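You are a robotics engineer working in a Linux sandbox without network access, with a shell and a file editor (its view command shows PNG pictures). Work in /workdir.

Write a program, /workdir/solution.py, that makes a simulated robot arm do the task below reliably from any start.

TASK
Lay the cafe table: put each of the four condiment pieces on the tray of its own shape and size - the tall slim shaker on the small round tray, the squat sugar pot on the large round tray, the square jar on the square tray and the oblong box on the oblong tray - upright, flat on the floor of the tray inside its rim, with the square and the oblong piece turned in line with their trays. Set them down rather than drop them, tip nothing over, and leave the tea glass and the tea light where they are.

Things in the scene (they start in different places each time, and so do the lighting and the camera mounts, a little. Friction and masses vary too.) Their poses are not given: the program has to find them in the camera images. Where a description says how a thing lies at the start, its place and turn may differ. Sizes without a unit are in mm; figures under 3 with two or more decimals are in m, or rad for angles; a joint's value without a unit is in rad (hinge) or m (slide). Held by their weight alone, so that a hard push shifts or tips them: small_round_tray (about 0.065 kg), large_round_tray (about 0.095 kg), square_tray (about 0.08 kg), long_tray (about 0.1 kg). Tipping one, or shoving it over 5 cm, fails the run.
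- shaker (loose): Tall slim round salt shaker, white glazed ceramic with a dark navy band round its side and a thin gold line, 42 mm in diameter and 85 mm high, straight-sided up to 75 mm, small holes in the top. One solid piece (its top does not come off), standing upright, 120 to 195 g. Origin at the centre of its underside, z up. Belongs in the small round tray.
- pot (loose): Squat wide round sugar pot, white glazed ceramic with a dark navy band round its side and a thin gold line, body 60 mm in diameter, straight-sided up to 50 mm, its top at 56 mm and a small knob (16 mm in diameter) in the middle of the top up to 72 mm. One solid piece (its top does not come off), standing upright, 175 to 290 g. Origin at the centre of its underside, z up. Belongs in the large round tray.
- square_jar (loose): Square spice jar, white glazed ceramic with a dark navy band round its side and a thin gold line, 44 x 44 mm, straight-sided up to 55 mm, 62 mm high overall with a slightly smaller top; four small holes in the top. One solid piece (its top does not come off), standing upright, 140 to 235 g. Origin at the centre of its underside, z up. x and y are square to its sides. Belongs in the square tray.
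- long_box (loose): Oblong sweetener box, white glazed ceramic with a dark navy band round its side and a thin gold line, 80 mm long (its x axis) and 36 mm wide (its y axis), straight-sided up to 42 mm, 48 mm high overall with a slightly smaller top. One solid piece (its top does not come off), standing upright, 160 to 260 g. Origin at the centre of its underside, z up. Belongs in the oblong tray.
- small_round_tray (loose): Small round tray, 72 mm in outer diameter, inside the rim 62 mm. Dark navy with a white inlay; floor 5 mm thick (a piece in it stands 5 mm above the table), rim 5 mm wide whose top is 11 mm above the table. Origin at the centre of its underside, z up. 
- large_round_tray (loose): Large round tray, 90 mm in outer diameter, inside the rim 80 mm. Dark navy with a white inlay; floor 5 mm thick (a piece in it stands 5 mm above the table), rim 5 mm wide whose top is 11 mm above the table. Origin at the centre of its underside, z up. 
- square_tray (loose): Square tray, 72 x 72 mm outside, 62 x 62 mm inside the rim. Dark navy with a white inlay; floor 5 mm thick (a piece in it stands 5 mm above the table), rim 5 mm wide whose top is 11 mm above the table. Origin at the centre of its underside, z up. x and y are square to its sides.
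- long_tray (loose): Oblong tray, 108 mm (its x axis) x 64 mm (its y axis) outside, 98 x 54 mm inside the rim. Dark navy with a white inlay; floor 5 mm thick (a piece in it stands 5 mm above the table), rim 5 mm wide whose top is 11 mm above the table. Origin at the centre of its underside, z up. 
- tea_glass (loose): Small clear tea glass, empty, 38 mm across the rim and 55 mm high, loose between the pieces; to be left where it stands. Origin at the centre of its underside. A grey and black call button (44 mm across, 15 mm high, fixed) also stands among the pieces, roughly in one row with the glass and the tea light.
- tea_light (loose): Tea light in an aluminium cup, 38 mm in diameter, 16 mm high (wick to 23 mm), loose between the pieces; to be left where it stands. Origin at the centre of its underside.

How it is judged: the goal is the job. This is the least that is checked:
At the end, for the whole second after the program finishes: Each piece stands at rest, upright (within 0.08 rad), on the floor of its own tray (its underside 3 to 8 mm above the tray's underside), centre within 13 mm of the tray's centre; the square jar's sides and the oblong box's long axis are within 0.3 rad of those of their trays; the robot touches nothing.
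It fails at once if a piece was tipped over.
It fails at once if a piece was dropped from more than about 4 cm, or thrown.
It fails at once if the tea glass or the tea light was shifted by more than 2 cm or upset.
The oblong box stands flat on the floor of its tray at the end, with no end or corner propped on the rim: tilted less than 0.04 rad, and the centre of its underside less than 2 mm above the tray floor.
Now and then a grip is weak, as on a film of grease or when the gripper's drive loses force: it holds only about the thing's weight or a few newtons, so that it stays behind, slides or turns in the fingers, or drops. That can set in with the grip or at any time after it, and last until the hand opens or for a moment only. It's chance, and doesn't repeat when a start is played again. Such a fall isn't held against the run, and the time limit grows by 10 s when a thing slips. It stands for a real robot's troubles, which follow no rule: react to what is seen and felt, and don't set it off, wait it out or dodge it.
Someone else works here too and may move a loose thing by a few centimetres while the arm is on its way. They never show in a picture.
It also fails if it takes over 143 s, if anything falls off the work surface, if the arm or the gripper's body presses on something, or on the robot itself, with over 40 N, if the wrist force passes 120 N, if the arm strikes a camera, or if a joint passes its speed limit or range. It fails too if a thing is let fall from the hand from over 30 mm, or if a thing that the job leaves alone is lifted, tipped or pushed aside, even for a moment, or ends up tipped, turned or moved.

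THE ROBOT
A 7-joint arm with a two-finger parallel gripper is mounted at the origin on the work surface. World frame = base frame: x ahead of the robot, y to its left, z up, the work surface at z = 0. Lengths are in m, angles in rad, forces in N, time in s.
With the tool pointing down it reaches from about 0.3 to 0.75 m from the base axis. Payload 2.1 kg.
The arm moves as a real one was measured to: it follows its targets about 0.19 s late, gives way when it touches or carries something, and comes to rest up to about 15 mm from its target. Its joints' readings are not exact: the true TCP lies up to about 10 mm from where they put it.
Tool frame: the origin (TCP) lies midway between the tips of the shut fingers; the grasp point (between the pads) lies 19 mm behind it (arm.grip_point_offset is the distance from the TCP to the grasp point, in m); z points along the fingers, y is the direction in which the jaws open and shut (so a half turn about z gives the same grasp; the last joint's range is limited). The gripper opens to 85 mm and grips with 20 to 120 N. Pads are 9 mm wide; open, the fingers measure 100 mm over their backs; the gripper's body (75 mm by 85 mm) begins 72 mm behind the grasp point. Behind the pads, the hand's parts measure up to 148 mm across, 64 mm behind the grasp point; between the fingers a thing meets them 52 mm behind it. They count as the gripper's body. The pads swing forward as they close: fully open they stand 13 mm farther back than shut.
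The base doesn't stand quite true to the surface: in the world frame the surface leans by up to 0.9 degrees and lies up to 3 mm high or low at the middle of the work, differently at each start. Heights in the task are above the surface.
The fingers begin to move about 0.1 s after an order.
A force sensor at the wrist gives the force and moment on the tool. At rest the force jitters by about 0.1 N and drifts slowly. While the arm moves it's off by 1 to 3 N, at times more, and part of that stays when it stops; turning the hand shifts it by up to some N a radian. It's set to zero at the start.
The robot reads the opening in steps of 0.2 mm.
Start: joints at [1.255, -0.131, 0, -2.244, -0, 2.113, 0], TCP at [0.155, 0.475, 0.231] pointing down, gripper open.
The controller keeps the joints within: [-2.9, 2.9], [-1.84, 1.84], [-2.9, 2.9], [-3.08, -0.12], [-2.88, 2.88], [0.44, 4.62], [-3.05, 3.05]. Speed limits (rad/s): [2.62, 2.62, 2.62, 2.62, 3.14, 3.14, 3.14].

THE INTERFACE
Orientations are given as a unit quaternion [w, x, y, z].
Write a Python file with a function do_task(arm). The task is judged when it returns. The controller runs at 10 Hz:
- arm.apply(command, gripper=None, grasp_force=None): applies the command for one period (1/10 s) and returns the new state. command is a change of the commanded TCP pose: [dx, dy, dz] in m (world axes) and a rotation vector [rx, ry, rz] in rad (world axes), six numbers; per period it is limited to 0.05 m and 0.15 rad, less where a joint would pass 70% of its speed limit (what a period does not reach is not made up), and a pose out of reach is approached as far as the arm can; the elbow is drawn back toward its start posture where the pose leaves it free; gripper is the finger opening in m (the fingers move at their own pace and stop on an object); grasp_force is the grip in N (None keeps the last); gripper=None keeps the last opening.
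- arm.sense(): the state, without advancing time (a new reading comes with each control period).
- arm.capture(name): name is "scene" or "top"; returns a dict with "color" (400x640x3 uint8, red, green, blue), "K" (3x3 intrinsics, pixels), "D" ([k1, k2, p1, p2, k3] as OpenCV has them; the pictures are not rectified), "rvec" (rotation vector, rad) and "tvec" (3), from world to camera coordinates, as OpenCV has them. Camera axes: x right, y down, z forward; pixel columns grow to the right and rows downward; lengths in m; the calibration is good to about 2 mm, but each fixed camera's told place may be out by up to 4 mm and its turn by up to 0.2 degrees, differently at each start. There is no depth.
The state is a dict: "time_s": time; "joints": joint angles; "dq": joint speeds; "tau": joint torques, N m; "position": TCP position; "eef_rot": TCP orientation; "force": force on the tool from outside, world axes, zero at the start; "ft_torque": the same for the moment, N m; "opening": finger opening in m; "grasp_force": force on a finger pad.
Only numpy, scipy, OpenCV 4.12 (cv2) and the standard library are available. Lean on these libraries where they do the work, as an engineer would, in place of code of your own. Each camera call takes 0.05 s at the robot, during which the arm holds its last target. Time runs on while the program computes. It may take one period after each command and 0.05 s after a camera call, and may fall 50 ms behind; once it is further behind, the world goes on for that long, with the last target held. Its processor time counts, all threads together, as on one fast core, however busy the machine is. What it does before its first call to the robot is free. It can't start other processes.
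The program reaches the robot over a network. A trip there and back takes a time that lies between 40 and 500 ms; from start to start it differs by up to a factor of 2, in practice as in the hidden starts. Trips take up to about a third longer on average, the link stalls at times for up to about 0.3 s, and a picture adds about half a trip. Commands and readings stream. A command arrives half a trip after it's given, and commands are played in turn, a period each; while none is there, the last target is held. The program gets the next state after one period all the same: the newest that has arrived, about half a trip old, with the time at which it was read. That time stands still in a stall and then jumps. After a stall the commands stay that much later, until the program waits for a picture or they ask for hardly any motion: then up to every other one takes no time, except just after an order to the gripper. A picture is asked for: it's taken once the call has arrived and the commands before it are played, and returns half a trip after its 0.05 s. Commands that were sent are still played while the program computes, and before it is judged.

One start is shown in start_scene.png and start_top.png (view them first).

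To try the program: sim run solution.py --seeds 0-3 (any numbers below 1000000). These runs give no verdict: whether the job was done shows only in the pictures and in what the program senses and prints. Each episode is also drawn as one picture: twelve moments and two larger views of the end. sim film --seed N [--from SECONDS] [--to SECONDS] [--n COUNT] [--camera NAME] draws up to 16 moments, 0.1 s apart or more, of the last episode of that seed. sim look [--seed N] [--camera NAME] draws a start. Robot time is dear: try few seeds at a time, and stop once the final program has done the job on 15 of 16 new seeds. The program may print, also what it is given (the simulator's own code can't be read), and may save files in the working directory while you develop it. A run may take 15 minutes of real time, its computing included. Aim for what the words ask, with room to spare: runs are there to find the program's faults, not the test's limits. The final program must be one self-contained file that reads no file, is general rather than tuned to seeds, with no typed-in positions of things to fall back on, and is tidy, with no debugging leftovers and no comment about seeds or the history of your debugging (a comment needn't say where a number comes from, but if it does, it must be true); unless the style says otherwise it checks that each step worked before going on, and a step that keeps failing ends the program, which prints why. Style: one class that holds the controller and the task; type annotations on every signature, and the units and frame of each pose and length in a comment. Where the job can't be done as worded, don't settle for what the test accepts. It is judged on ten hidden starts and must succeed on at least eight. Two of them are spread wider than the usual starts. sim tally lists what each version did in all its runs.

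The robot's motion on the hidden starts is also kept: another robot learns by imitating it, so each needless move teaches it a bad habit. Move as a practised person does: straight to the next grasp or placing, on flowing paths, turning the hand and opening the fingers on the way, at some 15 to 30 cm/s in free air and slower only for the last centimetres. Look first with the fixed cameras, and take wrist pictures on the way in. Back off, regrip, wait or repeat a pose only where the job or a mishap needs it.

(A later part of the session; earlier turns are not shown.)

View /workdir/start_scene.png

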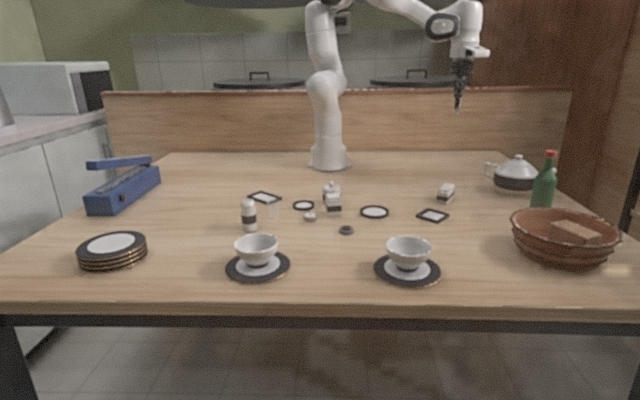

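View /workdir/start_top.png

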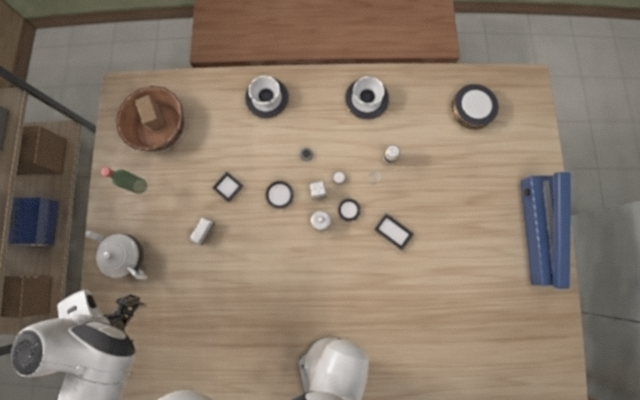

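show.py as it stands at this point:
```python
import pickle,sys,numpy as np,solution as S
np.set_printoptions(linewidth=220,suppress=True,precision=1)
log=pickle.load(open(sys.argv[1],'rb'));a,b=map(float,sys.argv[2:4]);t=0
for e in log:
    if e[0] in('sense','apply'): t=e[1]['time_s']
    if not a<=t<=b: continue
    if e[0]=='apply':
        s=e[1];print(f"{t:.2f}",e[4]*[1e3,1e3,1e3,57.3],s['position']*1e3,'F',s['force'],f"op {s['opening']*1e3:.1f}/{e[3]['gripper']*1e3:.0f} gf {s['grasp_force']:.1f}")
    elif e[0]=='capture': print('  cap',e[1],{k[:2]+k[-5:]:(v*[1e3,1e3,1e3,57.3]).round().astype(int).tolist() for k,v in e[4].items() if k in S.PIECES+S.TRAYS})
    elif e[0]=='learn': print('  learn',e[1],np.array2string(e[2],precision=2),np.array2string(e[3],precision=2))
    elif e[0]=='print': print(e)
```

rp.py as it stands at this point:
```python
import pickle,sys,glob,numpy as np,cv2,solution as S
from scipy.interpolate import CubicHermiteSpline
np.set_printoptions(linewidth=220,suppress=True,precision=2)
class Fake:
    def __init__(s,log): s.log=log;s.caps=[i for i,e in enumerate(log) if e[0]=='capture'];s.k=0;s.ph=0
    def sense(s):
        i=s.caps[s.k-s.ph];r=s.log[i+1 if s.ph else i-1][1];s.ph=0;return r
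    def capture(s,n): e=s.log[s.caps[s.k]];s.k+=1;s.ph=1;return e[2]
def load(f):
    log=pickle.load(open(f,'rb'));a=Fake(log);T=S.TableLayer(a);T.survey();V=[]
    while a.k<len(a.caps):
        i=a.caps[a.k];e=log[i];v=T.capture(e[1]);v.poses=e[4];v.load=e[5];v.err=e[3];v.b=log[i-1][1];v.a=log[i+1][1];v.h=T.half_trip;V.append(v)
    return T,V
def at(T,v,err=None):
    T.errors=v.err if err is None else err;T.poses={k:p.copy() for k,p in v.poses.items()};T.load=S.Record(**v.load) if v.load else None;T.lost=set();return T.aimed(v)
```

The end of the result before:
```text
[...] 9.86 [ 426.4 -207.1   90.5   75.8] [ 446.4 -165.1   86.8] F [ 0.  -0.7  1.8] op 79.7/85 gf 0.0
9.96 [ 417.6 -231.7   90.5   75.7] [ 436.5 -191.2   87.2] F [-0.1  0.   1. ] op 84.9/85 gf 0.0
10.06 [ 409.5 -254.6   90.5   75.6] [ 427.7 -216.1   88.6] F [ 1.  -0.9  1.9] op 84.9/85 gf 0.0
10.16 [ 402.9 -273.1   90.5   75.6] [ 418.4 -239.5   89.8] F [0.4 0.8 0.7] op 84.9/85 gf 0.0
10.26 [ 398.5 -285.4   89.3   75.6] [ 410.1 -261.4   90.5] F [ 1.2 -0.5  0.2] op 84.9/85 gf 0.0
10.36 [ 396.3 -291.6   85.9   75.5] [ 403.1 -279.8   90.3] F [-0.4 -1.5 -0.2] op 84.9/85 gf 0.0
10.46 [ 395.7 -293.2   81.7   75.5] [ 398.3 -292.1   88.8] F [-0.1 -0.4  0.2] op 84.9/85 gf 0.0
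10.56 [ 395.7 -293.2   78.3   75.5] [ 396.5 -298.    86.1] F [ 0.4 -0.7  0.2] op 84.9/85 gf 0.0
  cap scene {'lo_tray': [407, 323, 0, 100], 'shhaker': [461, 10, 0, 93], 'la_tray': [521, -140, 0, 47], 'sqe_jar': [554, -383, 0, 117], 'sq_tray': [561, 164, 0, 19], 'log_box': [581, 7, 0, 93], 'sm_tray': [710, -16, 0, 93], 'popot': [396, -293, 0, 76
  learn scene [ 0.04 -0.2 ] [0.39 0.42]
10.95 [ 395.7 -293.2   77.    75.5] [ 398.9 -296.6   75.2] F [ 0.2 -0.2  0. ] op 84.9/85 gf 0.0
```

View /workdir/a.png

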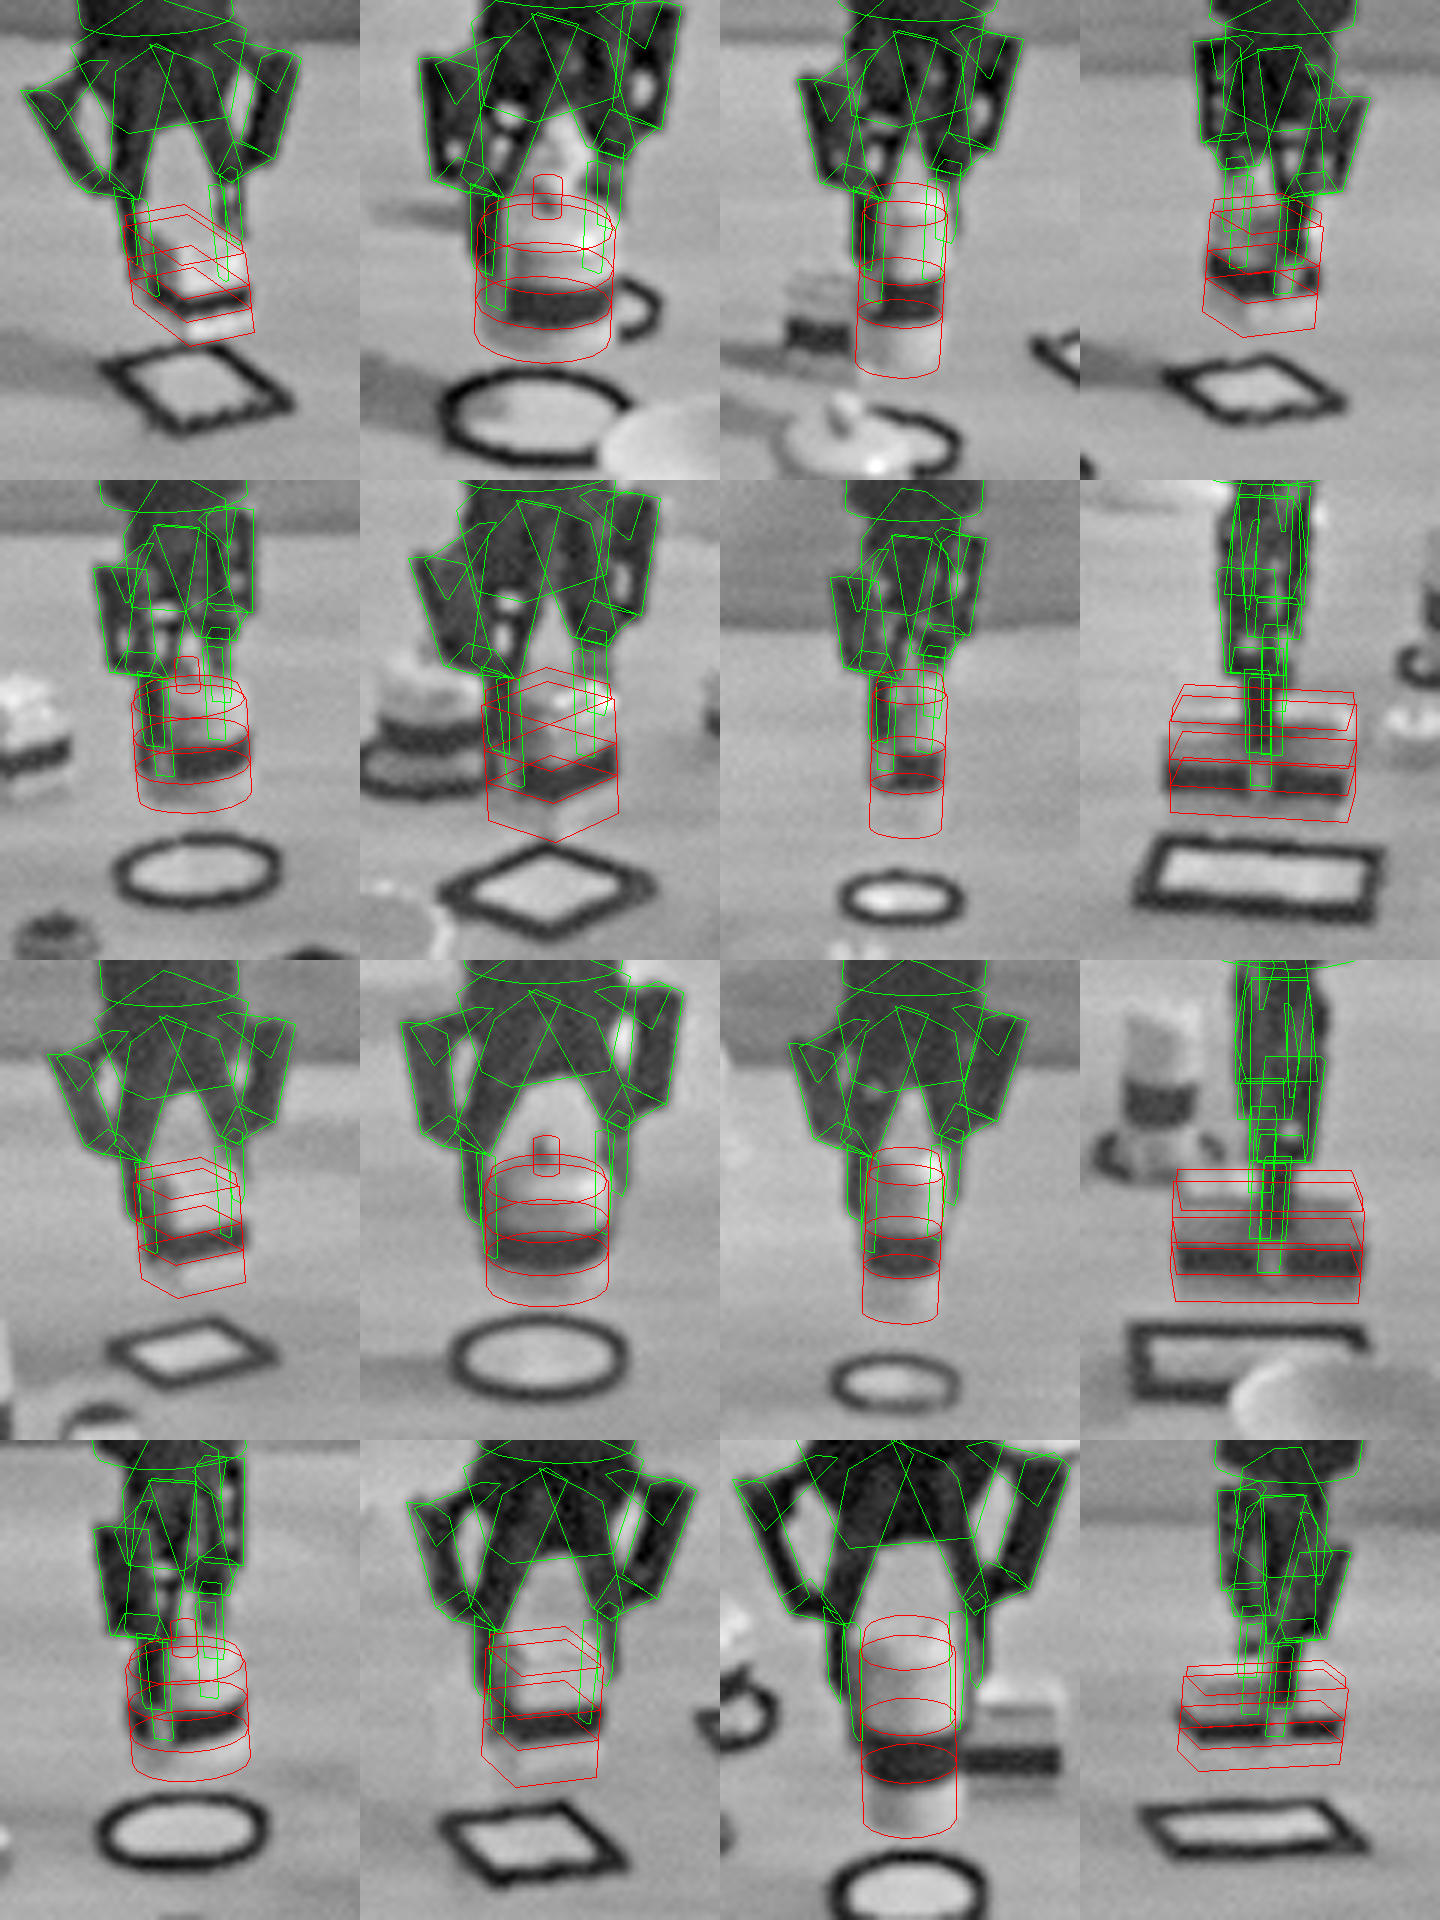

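```bash
cd /workdir; python show.py data/run_21054_2723.pkl 9 26 | grep -E "^  cap|print" | cut -c1-260; cat > gf.py <<'E'
from rp import *
for f in sorted(glob.glob('data/run_*')+glob.glob('old/run_*')):
    log=pickle.load(open(f,'rb'));seg=[];out=[]
    for e in log:
        if e[0]!='apply': continue
        if e[3]['gripper']==0 and e[1]['grasp_force']>0: seg.append((e[1]['grasp_force'],e[1]['opening']*1e3))
        elif seg: a=np.array(seg);out.append(f"{a[0,0]:.0f} {a[1:,0].min():.0f}-{a[1:,0].max():.0f} op{a[0,1]:.1f} {a[1:,1].min():.1f}-{a[1:,1].max():.1f} |");seg=[]
    print(*out)
E
python gf.py; cat > bias.py <<'E'
from rp import *
from multiprocessing import Pool
def one(f):
    T,V=load(f);O=[];fin=V[-1].err
    rel={}
    for a,b in zip(V,V[1:]):
        if a.load and not b.load and b.name=='top': rel[a.load['name']]=(b,a.load)
    for n,(b,ld) in rel.items():
        w=at(T,V[-1],fin);p=T.fit_pose(w,n,T.poses[n],T.things(n))[0]
        v=[v for v in V if v.name=='scene'][-1];w=at(T,v,fin);q=T.fit_pose(w,n,T.poses[n],T.things(n)+T.gripper(w))[0]
        L=T.links(b.joints)[7];h=S.pose_of(L);t=T.poses[S.TRAY_OF[n]]
        O.append([S.PIECES.index(n),*h[:2],h[3],*(1e3*((p-h)[:2]-ld['along']*np.array([np.cos(h[3]),np.sin(h[3])]))),*(1e3*(q-p)[:2]),*(1e3*(h-t)[:2]),*(L[:2,2]*100)])
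    return O
if __name__=='__main__':
    A=np.vstack(Pool(4).map(one,sorted(glob.glob('data/run_*.pkl'))));print(A[np.argsort(A[:,3])]);print(A.mean(0),A.std(0))
E
OPENBLAS_NUM_THREADS=1 python bias.py
```

```text
  cap top {'sq_tray': [460, 311, 0, 20], 'sqe_jar': [465, 161, 0, 70], 'popot': [490, -36, 0, 87], 'lo_tray': [505, -342, 0, 38], 'sm_tray': [577, 178, 0, 134], 'la_tray': [699, 143, 0, 87], 'shhaker': [688, -65, 0, 88], 'log_box': [505, -342, 5, 38]}
  cap scene {'sq_tray': [460, 311, 0, 20], 'sqe_jar': [465, 161, 0, 70], 'popot': [490, -36, 0, 87], 'lo_tray': [505, -342, 0, 38], 'sm_tray': [577, 178, 0, 134], 'la_tray': [699, 143, 0, 87], 'shhaker': [688, -65, 0, 88], 'log_box': [505, -342, 5, 38]}
  cap top {'sq_tray': [460, 311, 0, 20], 'sqe_jar': [465, 161, 0, 70], 'lo_tray': [505, -342, 0, 38], 'sm_tray': [577, 178, 0, 134], 'la_tray': [699, 143, 0, 87], 'shhaker': [688, -65, 0, 88], 'log_box': [505, -342, 5, 38]}
  cap scene {'sq_tray': [460, 311, 0, 20], 'sqe_jar': [465, 161, 0, 70], 'lo_tray': [505, -342, 0, 38], 'sm_tray': [577, 178, 0, 134], 'la_tray': [699, 143, 0, 87], 'shhaker': [688, -65, 0, 88], 'log_box': [500, -343, 5, 39]}
('print', 15.9167, ('touch', 'pot', True, array([-0.2, -0.3,  0. , -1.7]), 'along', np.float64(-0.5), 'drop', np.float64(1.9)))
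  cap top {'sq_tray': [460, 311, 0, 20], 'sqe_jar': [465, 161, 0, 70], 'lo_tray': [505, -342, 0, 38], 'sm_tray': [577, 178, 0, 134], 'la_tray': [699, 143, 0, 87], 'shhaker': [688, -65, 0, 88], 'log_box': [500, -343, 5, 39], 'popot': [699, 143, 5, 42]}
  cap top {'sq_tray': [460, 311, 0, 20], 'sqe_jar': [465, 161, 0, 70], 'lo_tray': [505, -342, 0, 38], 'sm_tray': [577, 178, 0, 134], 'la_tray': [699, 143, 0, 87], 'shhaker': [688, -65, 0, 88], 'log_box': [500, -343, 5, 39], 'popot': [699, 143, 5, 42]}
  cap top {'sq_tray': [460, 311, 0, 20], 'sqe_jar': [465, 161, 0, 70], 'lo_tray': [505, -342, 0, 38], 'sm_tray': [577, 178, 0, 134], 'la_tray': [699, 143, 0, 87], 'shhaker': [688, -65, 0, 88], 'log_box': [500, -343, 5, 39], 'popot': [699, 143, 5, 42]}
  cap scene {'sq_tray': [460, 311, 0, 20], 'sqe_jar': [465, 161, 0, 70], 'lo_tray': [505, -342, 0, 38], 'sm_tray': [577, 178, 0, 134], 'la_tray': [699, 143, 0, 87], 'shhaker': [670, -76, 0, 88], 'log_box': [500, -343, 5, 39], 'popot': [697, 146, 5, 42]}
  cap top {'sq_tray': [460, 311, 0, 20], 'sqe_jar': [465, 161, 0, 70], 'lo_tray': [505, -342, 0, 38], 'sm_tray': [577, 178, 0, 134], 'la_tray': [699, 143, 0, 87], 'log_box': [500, -343, 5, 39], 'popot': [697, 146, 5, 42]}
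  cap scene {'sq_tray': [460, 311, 0, 20], 'sqe_jar': [465, 161, 0, 70], 'lo_tray': [505, -342, 0, 38], 'sm_tray': [577, 178, 0, 134], 'la_tray': [699, 143, 0, 87], 'log_box': [500, -343, 5, 39], 'popot': [697, 146, 5, 42]}
('print', 25.9833, ('touch', 'shaker', True, array([-0.9, -0.9, -1.2, -7.1]), 'along', np.float64(-0.7), 'drop', np.float64(-0.5)))
41 52-53 op34.9 34.4-34.4 | 57 57-58 op58.0 58.0-58.0 | 52 52-53 op40.3 40.3-40.3 | 48 52-52 op42.8 42.8-42.8 |
57 57-59 op58.0 58.0-58.0 | 48 52-53 op42.8 42.8-42.8 | 52 27-52 op40.6 40.6-41.1 | 41 8-58 op34.9 34.1-35.9 |
52 52-53 op42.8 42.8-42.8 | 57 21-62 op58.3 58.0-59.5 | 52 52-52 op40.6 40.6-40.6 | 53 1-55 op34.4 30.4-34.9 | 53 53-57 op34.4 34.4-34.4 |
57 4-57 op57.8 50.3-58.3 | 57 57-58 op57.8 57.8-57.8 | 53 53-53 op42.8 42.8-42.8 | 50 50-50 op40.1 40.1-40.1 | 53 53-53 op34.4 34.4-34.4 |
49 53-53 op42.8 42.8-42.8 | 35 52-52 op40.6 40.3-40.3 | 56 56-58 op58.0 58.0-58.0 | 53 53-53 op34.4 34.4-34.4 |
53 53-53 op34.4 34.4-34.4 | 52 52-53 op42.8 42.8-42.8 | 51 52-52 op40.6 40.6-40.6 | 57 57-57 op57.8 57.8-57.8 |
53 53-54 op34.4 34.4-34.4 | 51 51-51 op40.1 40.1-40.1 | 56 56-57 op57.3 57.3-57.3 | 52 52-52 op42.8 42.8-42.8 |
52 52-52 op34.6 34.6-34.6 | 51 51-51 op40.1 39.8-40.1 | 11 53-55 op43.6 42.8-42.8 | 8 53-54 op35.6 34.4-34.4 | 58 58-58 op57.8 57.8-57.8 |
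52 52-52 op42.8 42.8-42.8 | 51 51-52 op40.6 40.6-40.6 | 53 53-53 op34.6 34.6-34.6 | 56 56-56 op58.3 58.3-58.3 |
53 52-53 op34.6 34.6-34.6 | 56 56-59 op57.8 57.8-57.8 | 52 52-52 op40.3 40.3-40.3 | 53 53-54 op42.8 42.8-42.8 |
51 51-52 op40.6 40.6-40.6 | 52 52-53 op42.8 42.8-42.8 | 52 52-53 op34.6 34.6-34.6 | 56 56-57 op57.8 57.8-57.8 |
51 51-59 op40.6 40.3-40.6 | 56 56-57 op58.0 57.8-58.0 | 52 52-53 op42.8 42.8-42.8 | 52 52-54 op34.6 34.6-34.6 |
13 52-58 op35.6 34.4-34.4 | 53 53-55 op42.8 42.8-42.8 | 14 51-52 op41.8 40.6-40.6 | 55 55-59 op57.5 57.5-57.5 |
52 52-53 op42.8 42.8-42.8 | 57 57-57 op58.5 58.5-58.5 | 51 51-52 op40.3 40.3-40.3 | 52 52-53 op34.6 34.6-34.6 |
[[ 3.    0.64  0.23  0.31  2.35  3.55  1.83 -0.65 -0.45  0.06 -0.74 -0.29]
 [ 0.    0.71 -0.02  0.32  1.92  4.38  0.67 -1.61 -4.08 -0.99 -0.13 -0.11]
 [ 2.    0.56  0.16  0.34 -1.82  2.23  1.19 -0.81 -0.92  0.09 -0.42  0.16]
 [ 0.    0.59 -0.06  0.5  -0.18  1.9   0.24  0.53 -3.16 -0.35 -0.07  0.21]
 [ 1.    0.5   0.04  0.51  0.81  2.84 -2.47 -0.49  0.05 -0.61  0.16  0.07]
 [ 1.    0.58  0.    0.55  0.48  2.13 -1.12 -0.15 -0.77  0.82 -0.09  0.5 ]
 [ 0.    0.44  0.16  0.55  0.09  2.33 -1.82 -1.77 -1.57 -1.26  0.05  0.01]
 [ 2.    0.36 -0.3   0.63  3.19  3.5  -2.34 -2.2   0.71 -0.9  -0.06  0.26]
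 [ 2.    0.4  -0.19  0.66  4.28  4.53 -3.53 -0.84 -0.35  0.12 -0.22  0.62]
 [ 3.    0.5  -0.34  0.66 -3.67 -0.08  1.92  0.67 -1.58 -1.85 -0.77  0.52]
 [ 0.    0.57  0.37  0.71 -2.23 -0.71  0.15 -0.09  0.56 -1.57  0.12  0.06]
 [ 1.    0.7   0.14  0.74 -0.25  3.54  1.36  1.78 -0.88 -0.4  -0.51  0.64]
 [ 0.    0.58  0.18  0.76 -1.7   2.2  -0.55  1.54 -1.14 -0.56 -0.33  0.44]
 [ 2.    0.63 -0.35  0.77  1.63  3.41 -2.43  0.21 -0.09  0.55 -0.11  0.02]
 [ 2.    0.67 -0.07  0.9  -1.23  2.24 -0.72 -2.03  0.24  0.7   0.14  0.79]
 [ 0.    0.4   0.18  0.97 -1.43  1.12 -4.79 -0.11 -1.15 -2.5  -0.04  0.11]
 [ 3.    0.66  0.07  1.01  1.31  3.52 -0.62  1.62  2.45  1.75  0.01  0.62]
 [ 1.    0.56  0.23  1.23  1.05  1.42 -1.48  0.42  1.95  2.34 -0.23  0.49]
 [ 1.    0.51 -0.15  1.26 -0.13  1.27 -3.45  0.38  0.39  0.73 -0.27  0.24]
 [ 1.    0.52 -0.14  1.34  0.33  0.04 -2.38  0.23 -1.84  0.31 -0.76  1.08]
 [ 3.    0.69  0.07  1.4  -1.77 -1.1  -0.91 -0.63  2.42  0.57  0.28 -0.02]
 [ 3.    0.69  0.18  1.56 -0.8   2.14 -2.13  0.21  1.45 -0.8  -0.05  0.06]
 [ 3.    0.41  0.32  1.75 -0.18 -0.74 -1.73 -0.08  0.97  0.57 -0.18  0.11]
 [ 2.    0.46  0.31  1.91 -1.92  2.03  1.73  1.57  2.05 -0.25 -0.11  0.2 ]]
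[ 1.5   0.56  0.04  0.89  0.01  1.99 -0.97 -0.1  -0.2  -0.14 -0.18  0.28] [1.12 0.1  0.2  0.44 1.83 1.56 1.8  1.09 1.62 1.08 0.28 0.32]
```

```bash
cd /workdir; python show.py data/run_21058_2894.pkl 19.5 32 | grep -vE "cap|learn" | awk '$0 ~ /\/0 gf/ || /print/' | cut -c1-130; python show.py data/run_21078_3001.pkl 12 17.3 | grep -vE "cap|learn" | awk '$0 ~ /\/0 gf/ || /print/'| cut -c1-130
cat > acr.py <<'E'
from rp import *
from multiprocessing import Pool
def one(f):
    T,V=load(f);O=[]
    for v in V:
        if v.name=='scene' and v.load:
            w=at(T,v,V[-1].err);L=T.links(v.joints)[7];oth=T.things()+T.gripper(w);ax=w.frame[:2,:3]
            c,C=S.fit(w,lambda c:[S.placed(S.rigid(c@ax),b) for b in T.carried(w)],oth,np.full(2,.0014),np.full(2,.02));O.append([S.PIECES.index(v.load['name']),S.pose_of(L)[3],*c*1e3])
    return O
if __name__=='__main__':
    A=np.vstack(Pool(4).map(one,sorted(glob.glob('data/run_*.pkl'))));print(A[np.argsort(A[:,1])]);print(A.mean(0),A.std(0))
E
OPENBLAS_NUM_THREADS=1 python acr.py
```

```text
19.54 [ 581.4 -317.    34.4   53.4] [ 579.4 -321.9   42.2] F [ 0.3  1.1 -0.5] op 70.0/0 gf 0.0
19.92 [ 581.4 -317.    34.4   53.4] [ 580.7 -322.2   34.9] F [-0.6  0.9 -0.1] op 40.6/0 gf 51.7
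20.02 [ 581.4 -317.    34.4   53.4] [ 580.5 -322.1   34.4] F [-0.6  1.  -1.5] op 40.6/0 gf 51.7
20.12 [ 581.4 -317.    37.2   53.4] [ 580.4 -322.    34.2] F [-1.2  0.8  0.5] op 40.6/0 gf 47.4
20.22 [ 581.4 -317.    46.7   53.4] [ 580.4 -322.    34.3] F [-0.7  1.  -1.9] op 40.8/0 gf 29.4
20.32 [ 581.4 -317.    62.9   53.4] [ 579.5 -321.1   36.8] F [-1.   0.4 -2.1] op 40.8/0 gf 27.8
20.42 [ 580.8 -315.2   81.9   53.4] [ 579.7 -320.6   46. ] F [-1.9  1.5 -2.8] op 40.8/0 gf 27.7
20.52 [ 578.5 -308.6  101.    53.4] [ 581.4 -320.3   62.8] F [-1.6  0.9 -3.3] op 40.8/0 gf 27.7
20.62 [ 573.8 -295.5  117.2   53.5] [ 582.  -316.9   84. ] F [ 0.5 -0.5 -1.5] op 40.8/0 gf 27.7
20.72 [ 566.9 -275.7  126.7   53.6] [ 580.8 -307.9  105.7] F [ 0.1 -0.4 -1.2] op 40.8/0 gf 27.7
20.82 [ 558.2 -251.2  129.5   53.7] [ 578.1 -292.8  122.8] F [ 0.1 -0.7 -1. ] op 40.8/0 gf 27.7
20.92 [ 548.9 -224.9  129.5   53.8] [ 570.9 -270.   132.2] F [-0.2  0.6 -0.3] op 40.8/0 gf 27.7
21.02 [ 539.5 -198.6  129.5   53.9] [ 561.9 -242.5  134.4] F [-1.1  0.9 -0.1] op 40.8/0 gf 27.7
21.12 [ 530.2 -172.2  129.5   54.1] [ 552.2 -213.4  132.4] F [-1.8  1.3 -3.4] op 40.8/0 gf 27.8
21.22 [ 520.9 -145.9  129.5   54.2] [ 542.  -184.8  129.6] F [ 1.  -0.6 -1.4] op 40.8/0 gf 27.7
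21.32 [ 511.6 -119.6  129.5   54.3] [ 532.  -157.5  127.9] F [-0.8  1.4 -0.8] op 40.8/0 gf 27.7
21.42 [502.3 -93.3 129.5  54.4] [ 522.1 -131.   127.5] F [-0.7  0.5 -2.2] op 40.8/0 gf 27.7
21.52 [493.  -67.  129.5  54.6] [ 512.5 -105.   127.9] F [-2.1 -0.1 -1.1] op 40.8/0 gf 27.7
21.62 [483.7 -40.7 129.5  54.7] [503.  -78.7 128.3] F [-1.4  0.9 -2.7] op 40.8/0 gf 27.7
21.72 [474.4 -14.4 129.5  54.8] [493.4 -51.7 128.6] F [-1.9  1.1 -1.8] op 40.8/0 gf 27.7
21.82 [465.1  12.  129.5  54.9] [483.7 -24.9 128.7] F [-0.5  0.9 -1.7] op 40.8/0 gf 27.7
21.92 [455.7  38.3 129.5  55.1] [474.    1.7 128.8] F [-2.1  1.2 -1.8] op 40.8/0 gf 27.7
22.02 [446.4  64.6 129.5  55.2] [464.3  28.1 128.8] F [ 0.4  0.7 -1.5] op 40.8/0 gf 27.7
22.12 [437.1  90.9 129.5  55.3] [454.7  54.4 128.9] F [-1.6 -0.1 -3. ] op 40.8/0 gf 27.7
22.22 [427.8 117.2 129.5  55.4] [445.   80.6 129. ] F [-0.8 -0.6 -1.8] op 40.8/0 gf 27.7
22.32 [419.1 141.8 127.7  55.6] [435.5 106.7 129. ] F [-0.8  0.  -1.5] op 40.8/0 gf 27.7
22.42 [412.1 161.5 121.2  55.7] [426.4 131.9 128.4] F [-1.3  1.7 -1.4] op 40.8/0 gf 27.7
22.52 [407.5 174.7 109.   55.7] [418.1 154.  126. ] F [-1.3  3.2 -2.1] op 40.8/0 gf 27.7
22.62 [405.2 181.2  93.9  55.7] [411.8 171.3 120.4] F [-0.9  2.5 -0.4] op 40.8/0 gf 27.7
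22.72 [404.5 183.   81.7  55.8] [408.2 181.1 109.5] F [-0.8  2.  -1. ] op 40.8/0 gf 27.7
22.82 [404.5 183.   75.2  55.8] [406.3 184.3  95.1] F [-1.4  0.3 -1.9] op 41.1/0 gf 27.7
23.14 [404.5 183.   73.5  55.8] [406.4 179.6  70.2] F [-0.6  0.6 -1.8] op 41.1/0 gf 27.7
23.24 [404.5 183.   71.6  55.8] [406.6 179.7  70.3] F [-0.8  0.9 -1.2] op 41.1/0 gf 27.7
23.34 [404.5 183.   65.1  55.8] [406.9 180.3  70.5] F [-0.8  0.6 -1.5] op 41.1/0 gf 27.7
23.44 [404.5 183.   55.9  55.8] [407.9 180.8  69.5] F [-0.9  0.8 -0.7] op 41.1/0 gf 27.7
23.54 [404.5 183.   48.   55.8] [409.2 181.4  65.1] F [-0.8 -0.  -0.9] op 41.1/0 gf 27.7
23.64 [404.5 183.   43.3  55.8] [409.4 181.6  57.2] F [-0.6  1.  -1.5] op 41.1/0 gf 27.7
23.74 [404.5 183.   40.6  55.8] [408.8 181.7  48.8] F [-0.2  1.2 -2. ] op 41.1/0 gf 27.7
23.84 [404.5 183.   37.8  55.8] [408.1 181.6  42.3] F [-0.1  0.1 -2.8] op 41.1/0 gf 27.7
23.94 [404.5 183.   36.5  55.8] [407.7 181.6  38.5] F [-0.7  0.6 -1.7] op 41.1/0 gf 27.7
24.04 [404.5 183.   35.   55.8] [407.8 181.7  37.1] F [-0.7  0.5 -1.3] op 41.1/0 gf 26.6
('print', 24.0417, ('touch', 'shaker', True, array([-0.6, -1.4, -1. , -1.1]), 'along', np.float64(1.8), 'drop', np.float64(0.0)))
27.69 [467.7  32.5  13.2 126.1] [469.2  32.3  21.9] F [3.4 0.  0.1] op 64.0/0 gf 0.0
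28.02 [467.7  32.5  13.2 126.1] [470.1  32.1  11.9] F [-5.3 -0.7 21. ] op 34.9/0 gf 41.2
28.12 [467.7  32.5  13.2 126.1] [471.3  32.1  12.6] F [ 2.9 -0.2 -2.3] op 34.4/0 gf 52.2
28.22 [467.7  32.5  15.9 126.1] [471.1  32.1  12.2] F [ 2.7 -0.4 -0.1] op 34.4/0 gf 52.5
28.32 [467.7  32.5  25.  126.1] [471.1  32.1  12.3] F [ 3.1 -0.8 -1.2] op 35.9/0 gf 7.5
28.42 [469.5  32.8  40.5 125.7] [471.   32.2  15.4] F [ 3.6  0.1 -3.7] op 34.1/0 gf 57.8
28.52 [476.4  33.9  58.8 124.3] [470.7  32.7  23.9] F [ 3.   0.  -5.5] op 34.1/0 gf 57.9
28.62 [490.1  36.1  74.3 121.4] [475.6  33.5  39. ] F [ 3.7 -1.1 -3.6] op 34.1/0 gf 57.9
28.72 [510.7  39.5  83.4 117.1] [486.5  34.8  58.3] F [ 1.4 -0.2 -2. ] op 34.1/0 gf 57.9
28.82 [536.2  43.6  86.1 111.8] [503.2  36.3  76.6] F [ 0.7 -0.2 -1.3] op 34.1/0 gf 57.9
28.92 [563.7  48.1  86.1 106.1] [525.   38.   90.7] F [ 4.  -1.2 -1.5] op 34.1/0 gf 57.9
29.02 [591.1  52.6  86.1 100.4] [550.5  40.6  97.8] F [ 3.4 -1.8 -1.2] op 34.1/0 gf 58.0
29.12 [618.5  57.1  86.1  94.7] [577.3  45.1  98.3] F [ 1.  -0.  -1.8] op 34.1/0 gf 58.0
29.22 [644.1  61.2  86.1  89.3] [604.4  50.7  95.4] F [-0.2  0.9 -2. ] op 34.1/0 gf 58.0
29.32 [664.7  64.6  84.5  85.1] [630.8  56.   91.7] F [ 2.2  0.8 -3.4] op 34.1/0 gf 58.0
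29.42 [678.4  66.8  78.6  82.2] [654.4  60.1  88.2] F [ 0.7 -0.9 -2.4] op 34.1/0 gf 58.0
29.52 [685.3  68.   69.1  80.8] [672.8  63.1  83.5] F [ 1.3 -0.9 -3.3] op 34.1/0 gf 58.0
29.62 [687.1  68.3  59.6  80.4] [685.2  65.2  75.9] F [ 1.3 -0.5 -2.2] op 34.1/0 gf 58.0
29.72 [687.1  68.3  53.7  80.4] [689.6  66.1  65.6] F [ 1.1  0.3 -1.5] op 34.1/0 gf 58.0
30.10 [687.1  68.3  52.1  80.4] [690.2  65.8  48.5] F [ 0.5 -0.  -2.1] op 34.1/0 gf 58.0
30.20 [687.1  68.3  50.2  80.4] [690.7  65.9  49. ] F [ 0.5 -0.4 -2. ] op 34.1/0 gf 58.0
30.30 [687.1  68.3  43.7  80.4] [690.8  65.9  49. ] F [ 0.2 -0.3 -2. ] op 34.1/0 gf 58.0
30.40 [687.1  68.3  34.5  80.4] [691.1  65.9  47.9] F [ 0.4 -0.1 -1.3] op 34.1/0 gf 58.0
30.50 [687.1  68.3  26.6  80.4] [691.6  65.7  43.3] F [ 0.2 -0.6 -1.8] op 34.1/0 gf 58.0
30.60 [687.1  68.3  22.   80.4] [691.7  65.4  35.1] F [ 0.5 -0.5 -2.3] op 34.1/0 gf 58.0
30.70 [687.1  68.3  19.2  80.4] [691.3  65.   26.2] F [ 1.4  0.3 -3.6] op 34.1/0 gf 58.0
30.80 [687.1  68.3  16.5  80.4] [691.4  64.8  21. ] F [ 1.6  0.  -1.2] op 34.1/0 gf 58.0
30.90 [687.1  68.3  15.1  80.4] [692.3  64.9  21.1] F [ 0.4 -0.3 -2. ] op 34.1/0 gf 58.0
31.00 [687.1  68.3  13.6  80.4] [692.5  64.9  20.8] F [-0.4 -0.5  0.9] op 34.1/0 gf 58.3
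('print', 31.0, ('touch', 'long_box', True, array([ 2.4, -0.6,  3.3, -1.5]), 'along', np.float64(-1.2), 'drop', np.float64(-0.1)))
12.51 [ 436.6 -390.    14.2   31.2] [ 436.2 -392.4   26.4] F [-0.4 -0.3 -0.2] op 84.9/0 gf 0.0
12.93 [ 436.6 -390.    14.2   31.2] [ 437.4 -394.7   13.9] F [ 0.9  0.7 -0.7] op 58.3/0 gf 56.6
13.03 [ 436.6 -390.    14.2   31.2] [ 437.  -394.4   13. ] F [ 0.5  0.8 -2. ] op 58.3/0 gf 56.6
13.12 [ 436.6 -390.    17.2   31.2] [ 436.9 -394.4   12.7] F [0.6 1.1 1. ] op 58.3/0 gf 56.8
13.23 [ 436.6 -390.    27.5   31.2] [ 436.9 -394.3   12.7] F [0.5 0.7 0.1] op 58.3/0 gf 56.9
13.33 [ 436.6 -390.    45.1   31.2] [ 436.5 -393.5   13.3] F [ 0.6  0.7 -3.2] op 58.3/0 gf 56.7
13.43 [ 437.2 -388.3   65.8   31.2] [ 435.8 -392.2   18.6] F [ 0.1  0.5 -3.3] op 58.3/0 gf 56.8
13.53 [ 439.5 -382.2   86.4   31.2] [ 435.4 -391.7   30.4] F [ 0.4  0.6 -2.6] op 58.3/0 gf 56.7
13.62 [ 444.1 -369.9  104.    31.2] [ 436.1 -390.8   50.4] F [-0.6  0.3 -2.3] op 58.3/0 gf 56.7
13.73 [ 451.1 -351.4  114.3   31.2] [ 439.4 -385.8   76.1] F [-0.4 -0.1 -2.9] op 58.3/0 gf 56.7
13.82 [ 459.7 -328.4  117.3   31.2] [ 444.7 -377.2   97.1] F [ 0.  -1.8 -2.5] op 58.3/0 gf 56.7
13.93 [ 469.  -303.8  117.3   31.3] [ 453.3 -360.1  115.1] F [-0.3 -0.2 -0.7] op 58.3/0 gf 56.7
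14.03 [ 478.3 -279.2  117.3   31.3] [ 462.9 -337.5  122.2] F [-1.2 -0.4 -2.9] op 58.3/0 gf 56.7
14.13 [ 487.6 -254.5  117.3   31.3] [ 472.  -310.3  122.2] F [ 0.8  0.1 -0.8] op 58.3/0 gf 56.7
14.23 [ 496.8 -229.9  117.3   31.3] [ 481.7 -282.9  119.4] F [ 1.3  0.4 -3.6] op 58.3/0 gf 56.7
14.33 [ 506.1 -205.3  117.3   31.3] [ 491.1 -256.6  116.9] F [ 0.8  1.4 -1.9] op 58.3/0 gf 56.7
14.43 [ 515.4 -180.7  117.3   31.4] [ 500.1 -231.7  115.7] F [ 0.1  1.  -3. ] op 58.3/0 gf 56.7
14.53 [ 524.7 -156.   117.3   31.4] [ 509.1 -207.5  115.8] F [-0.8  0.9 -1.8] op 58.3/0 gf 56.7
14.62 [ 533.9 -131.4  117.3   31.4] [ 517.4 -185.4  116.3] F [ 2.2  1.6 -3.3] op 58.3/0 gf 56.7
14.72 [ 543.2 -106.8  117.3   31.4] [ 526.5 -161.1  117.2] F [ 0.2  0.7 -2.2] op 58.3/0 gf 56.7
14.83 [552.5 -82.2 117.3  31.4] [ 536.5 -134.5  118.9] F [ 0.1  1.1 -3.2] op 58.3/0 gf 56.7
14.93 [561.7 -57.6 117.3  31.5] [ 545.4 -109.7  120.2] F [-0.8  1.2 -3.1] op 58.3/0 gf 56.7
15.03 [570.4 -34.6 115.3  31.5] [553.7 -87.1 120.8] F [ 1.2  1.4 -2.2] op 58.3/0 gf 56.7
15.13 [577.4 -16.1 107.9  31.5] [563.5 -60.6 120.8] F [ 2.   0.4 -2.4] op 58.3/0 gf 56.7
15.23 [582.   -3.8  94.   31.5] [572.1 -37.4 119.1] F [-0.4  1.9 -2. ] op 58.3/0 gf 56.7
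15.33 [584.3   2.4  76.7  31.5] [579.3 -18.  114.1] F [-0.1  1.8 -1.1] op 58.3/0 gf 56.7
15.43 [584.9   4.   62.7  31.5] [584.6  -5.  104.6] F [1.5 2.6 0.3] op 58.3/0 gf 56.7
15.53 [584.9   4.   55.4  31.5] [587.7   3.5  87.3] F [ 1.2  2.1 -2.7] op 58.3/0 gf 56.7
16.02 [584.9   4.   53.3  31.5] [587.8   0.1  50.3] F [ 0.6  0.5 -1.6] op 58.3/0 gf 56.7
16.12 [584.9   4.   51.4  31.5] [588.2   0.2  50.6] F [ 0.5  0.6 -2. ] op 58.3/0 gf 56.7
16.22 [584.9   4.   44.9  31.5] [588.4   0.2  50.7] F [ 0.6  0.5 -2. ] op 58.3/0 gf 56.7
16.32 [584.9   4.   35.7  31.5] [588.6   0.3  50.7] F [ 0.3  0.6 -1.8] op 58.3/0 gf 56.6
16.43 [584.9   4.   27.9  31.5] [589.2   0.3  49.1] F [ 0.7  1.  -0.7] op 59.5/0 gf 20.6
16.52 [584.9   4.   23.2  31.5] [589.3   0.2  43.5] F [ 0.6  0.6 -1.2] op 58.0/0 gf 62.1
16.62 [584.9   4.   20.5  31.5] [588.7   0.2  35.8] F [ 0.   1.2 -1.7] op 58.0/0 gf 62.2
16.73 [584.9   4.   17.7  31.5] [587.9   0.5  27.2] F [ 0.5  1.  -2.2] op 58.0/0 gf 62.2
16.82 [584.9   4.   16.3  31.5] [587.4   0.9  21.8] F [ 0.1  1.3 -2. ] op 58.0/0 gf 62.2
16.93 [584.9   4.   14.8  31.5] [588.2   1.   21.3] F [ 0.7  0.6 -1.6] op 58.0/0 gf 62.3
17.02 [584.9   4.   13.3  31.5] [588.2   1.   21. ] F [-0.5  0.6  1.6] op 58.0/0 gf 62.5
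('print', 17.025, ('touch', 'pot', True, array([ 0. ,  0.1,  0.9, -5.1]), 'along', np.float64(-0.1), 'drop', np.float64(0.2)))
[[ 3.    0.31  2.42  1.14]
 [ 0.    0.32  1.89  0.96]
 [ 2.    0.34  1.71 -3.41]
 [ 0.    0.5   1.11 -1.57]
 [ 1.    0.51  2.42 -1.78]
 [ 1.    0.55  2.76 -2.72]
 [ 0.    0.55  2.56 -1.98]
 [ 2.    0.63  2.22 -0.59]
 [ 2.    0.66  2.56 -2.2 ]
 [ 3.    0.66 -0.42 -0.66]
 [ 0.    0.71 -1.07  0.2 ]
 [ 1.    0.74  3.55 -0.7 ]
 [ 0.    0.77  1.35 -2.02]
 [ 2.    0.77  3.14 -1.44]
 [ 2.    0.9   1.16 -0.55]
 [ 0.    0.97 -0.26 -1.67]
 [ 3.    1.01  5.27 -0.53]
 [ 1.    1.23  2.07 -1.8 ]
 [ 1.    1.26  1.32 -2.45]
 [ 1.    1.35 -1.06 -4.12]
 [ 3.    1.41 -1.93  1.33]
 [ 3.    1.56  1.24 -1.47]
 [ 3.    1.74 -1.35 -3.52]
 [ 2.    1.91  0.12 -3.83]]
[ 1.5   0.89  1.37 -1.47] [1.12 0.44 1.7  1.46]
```

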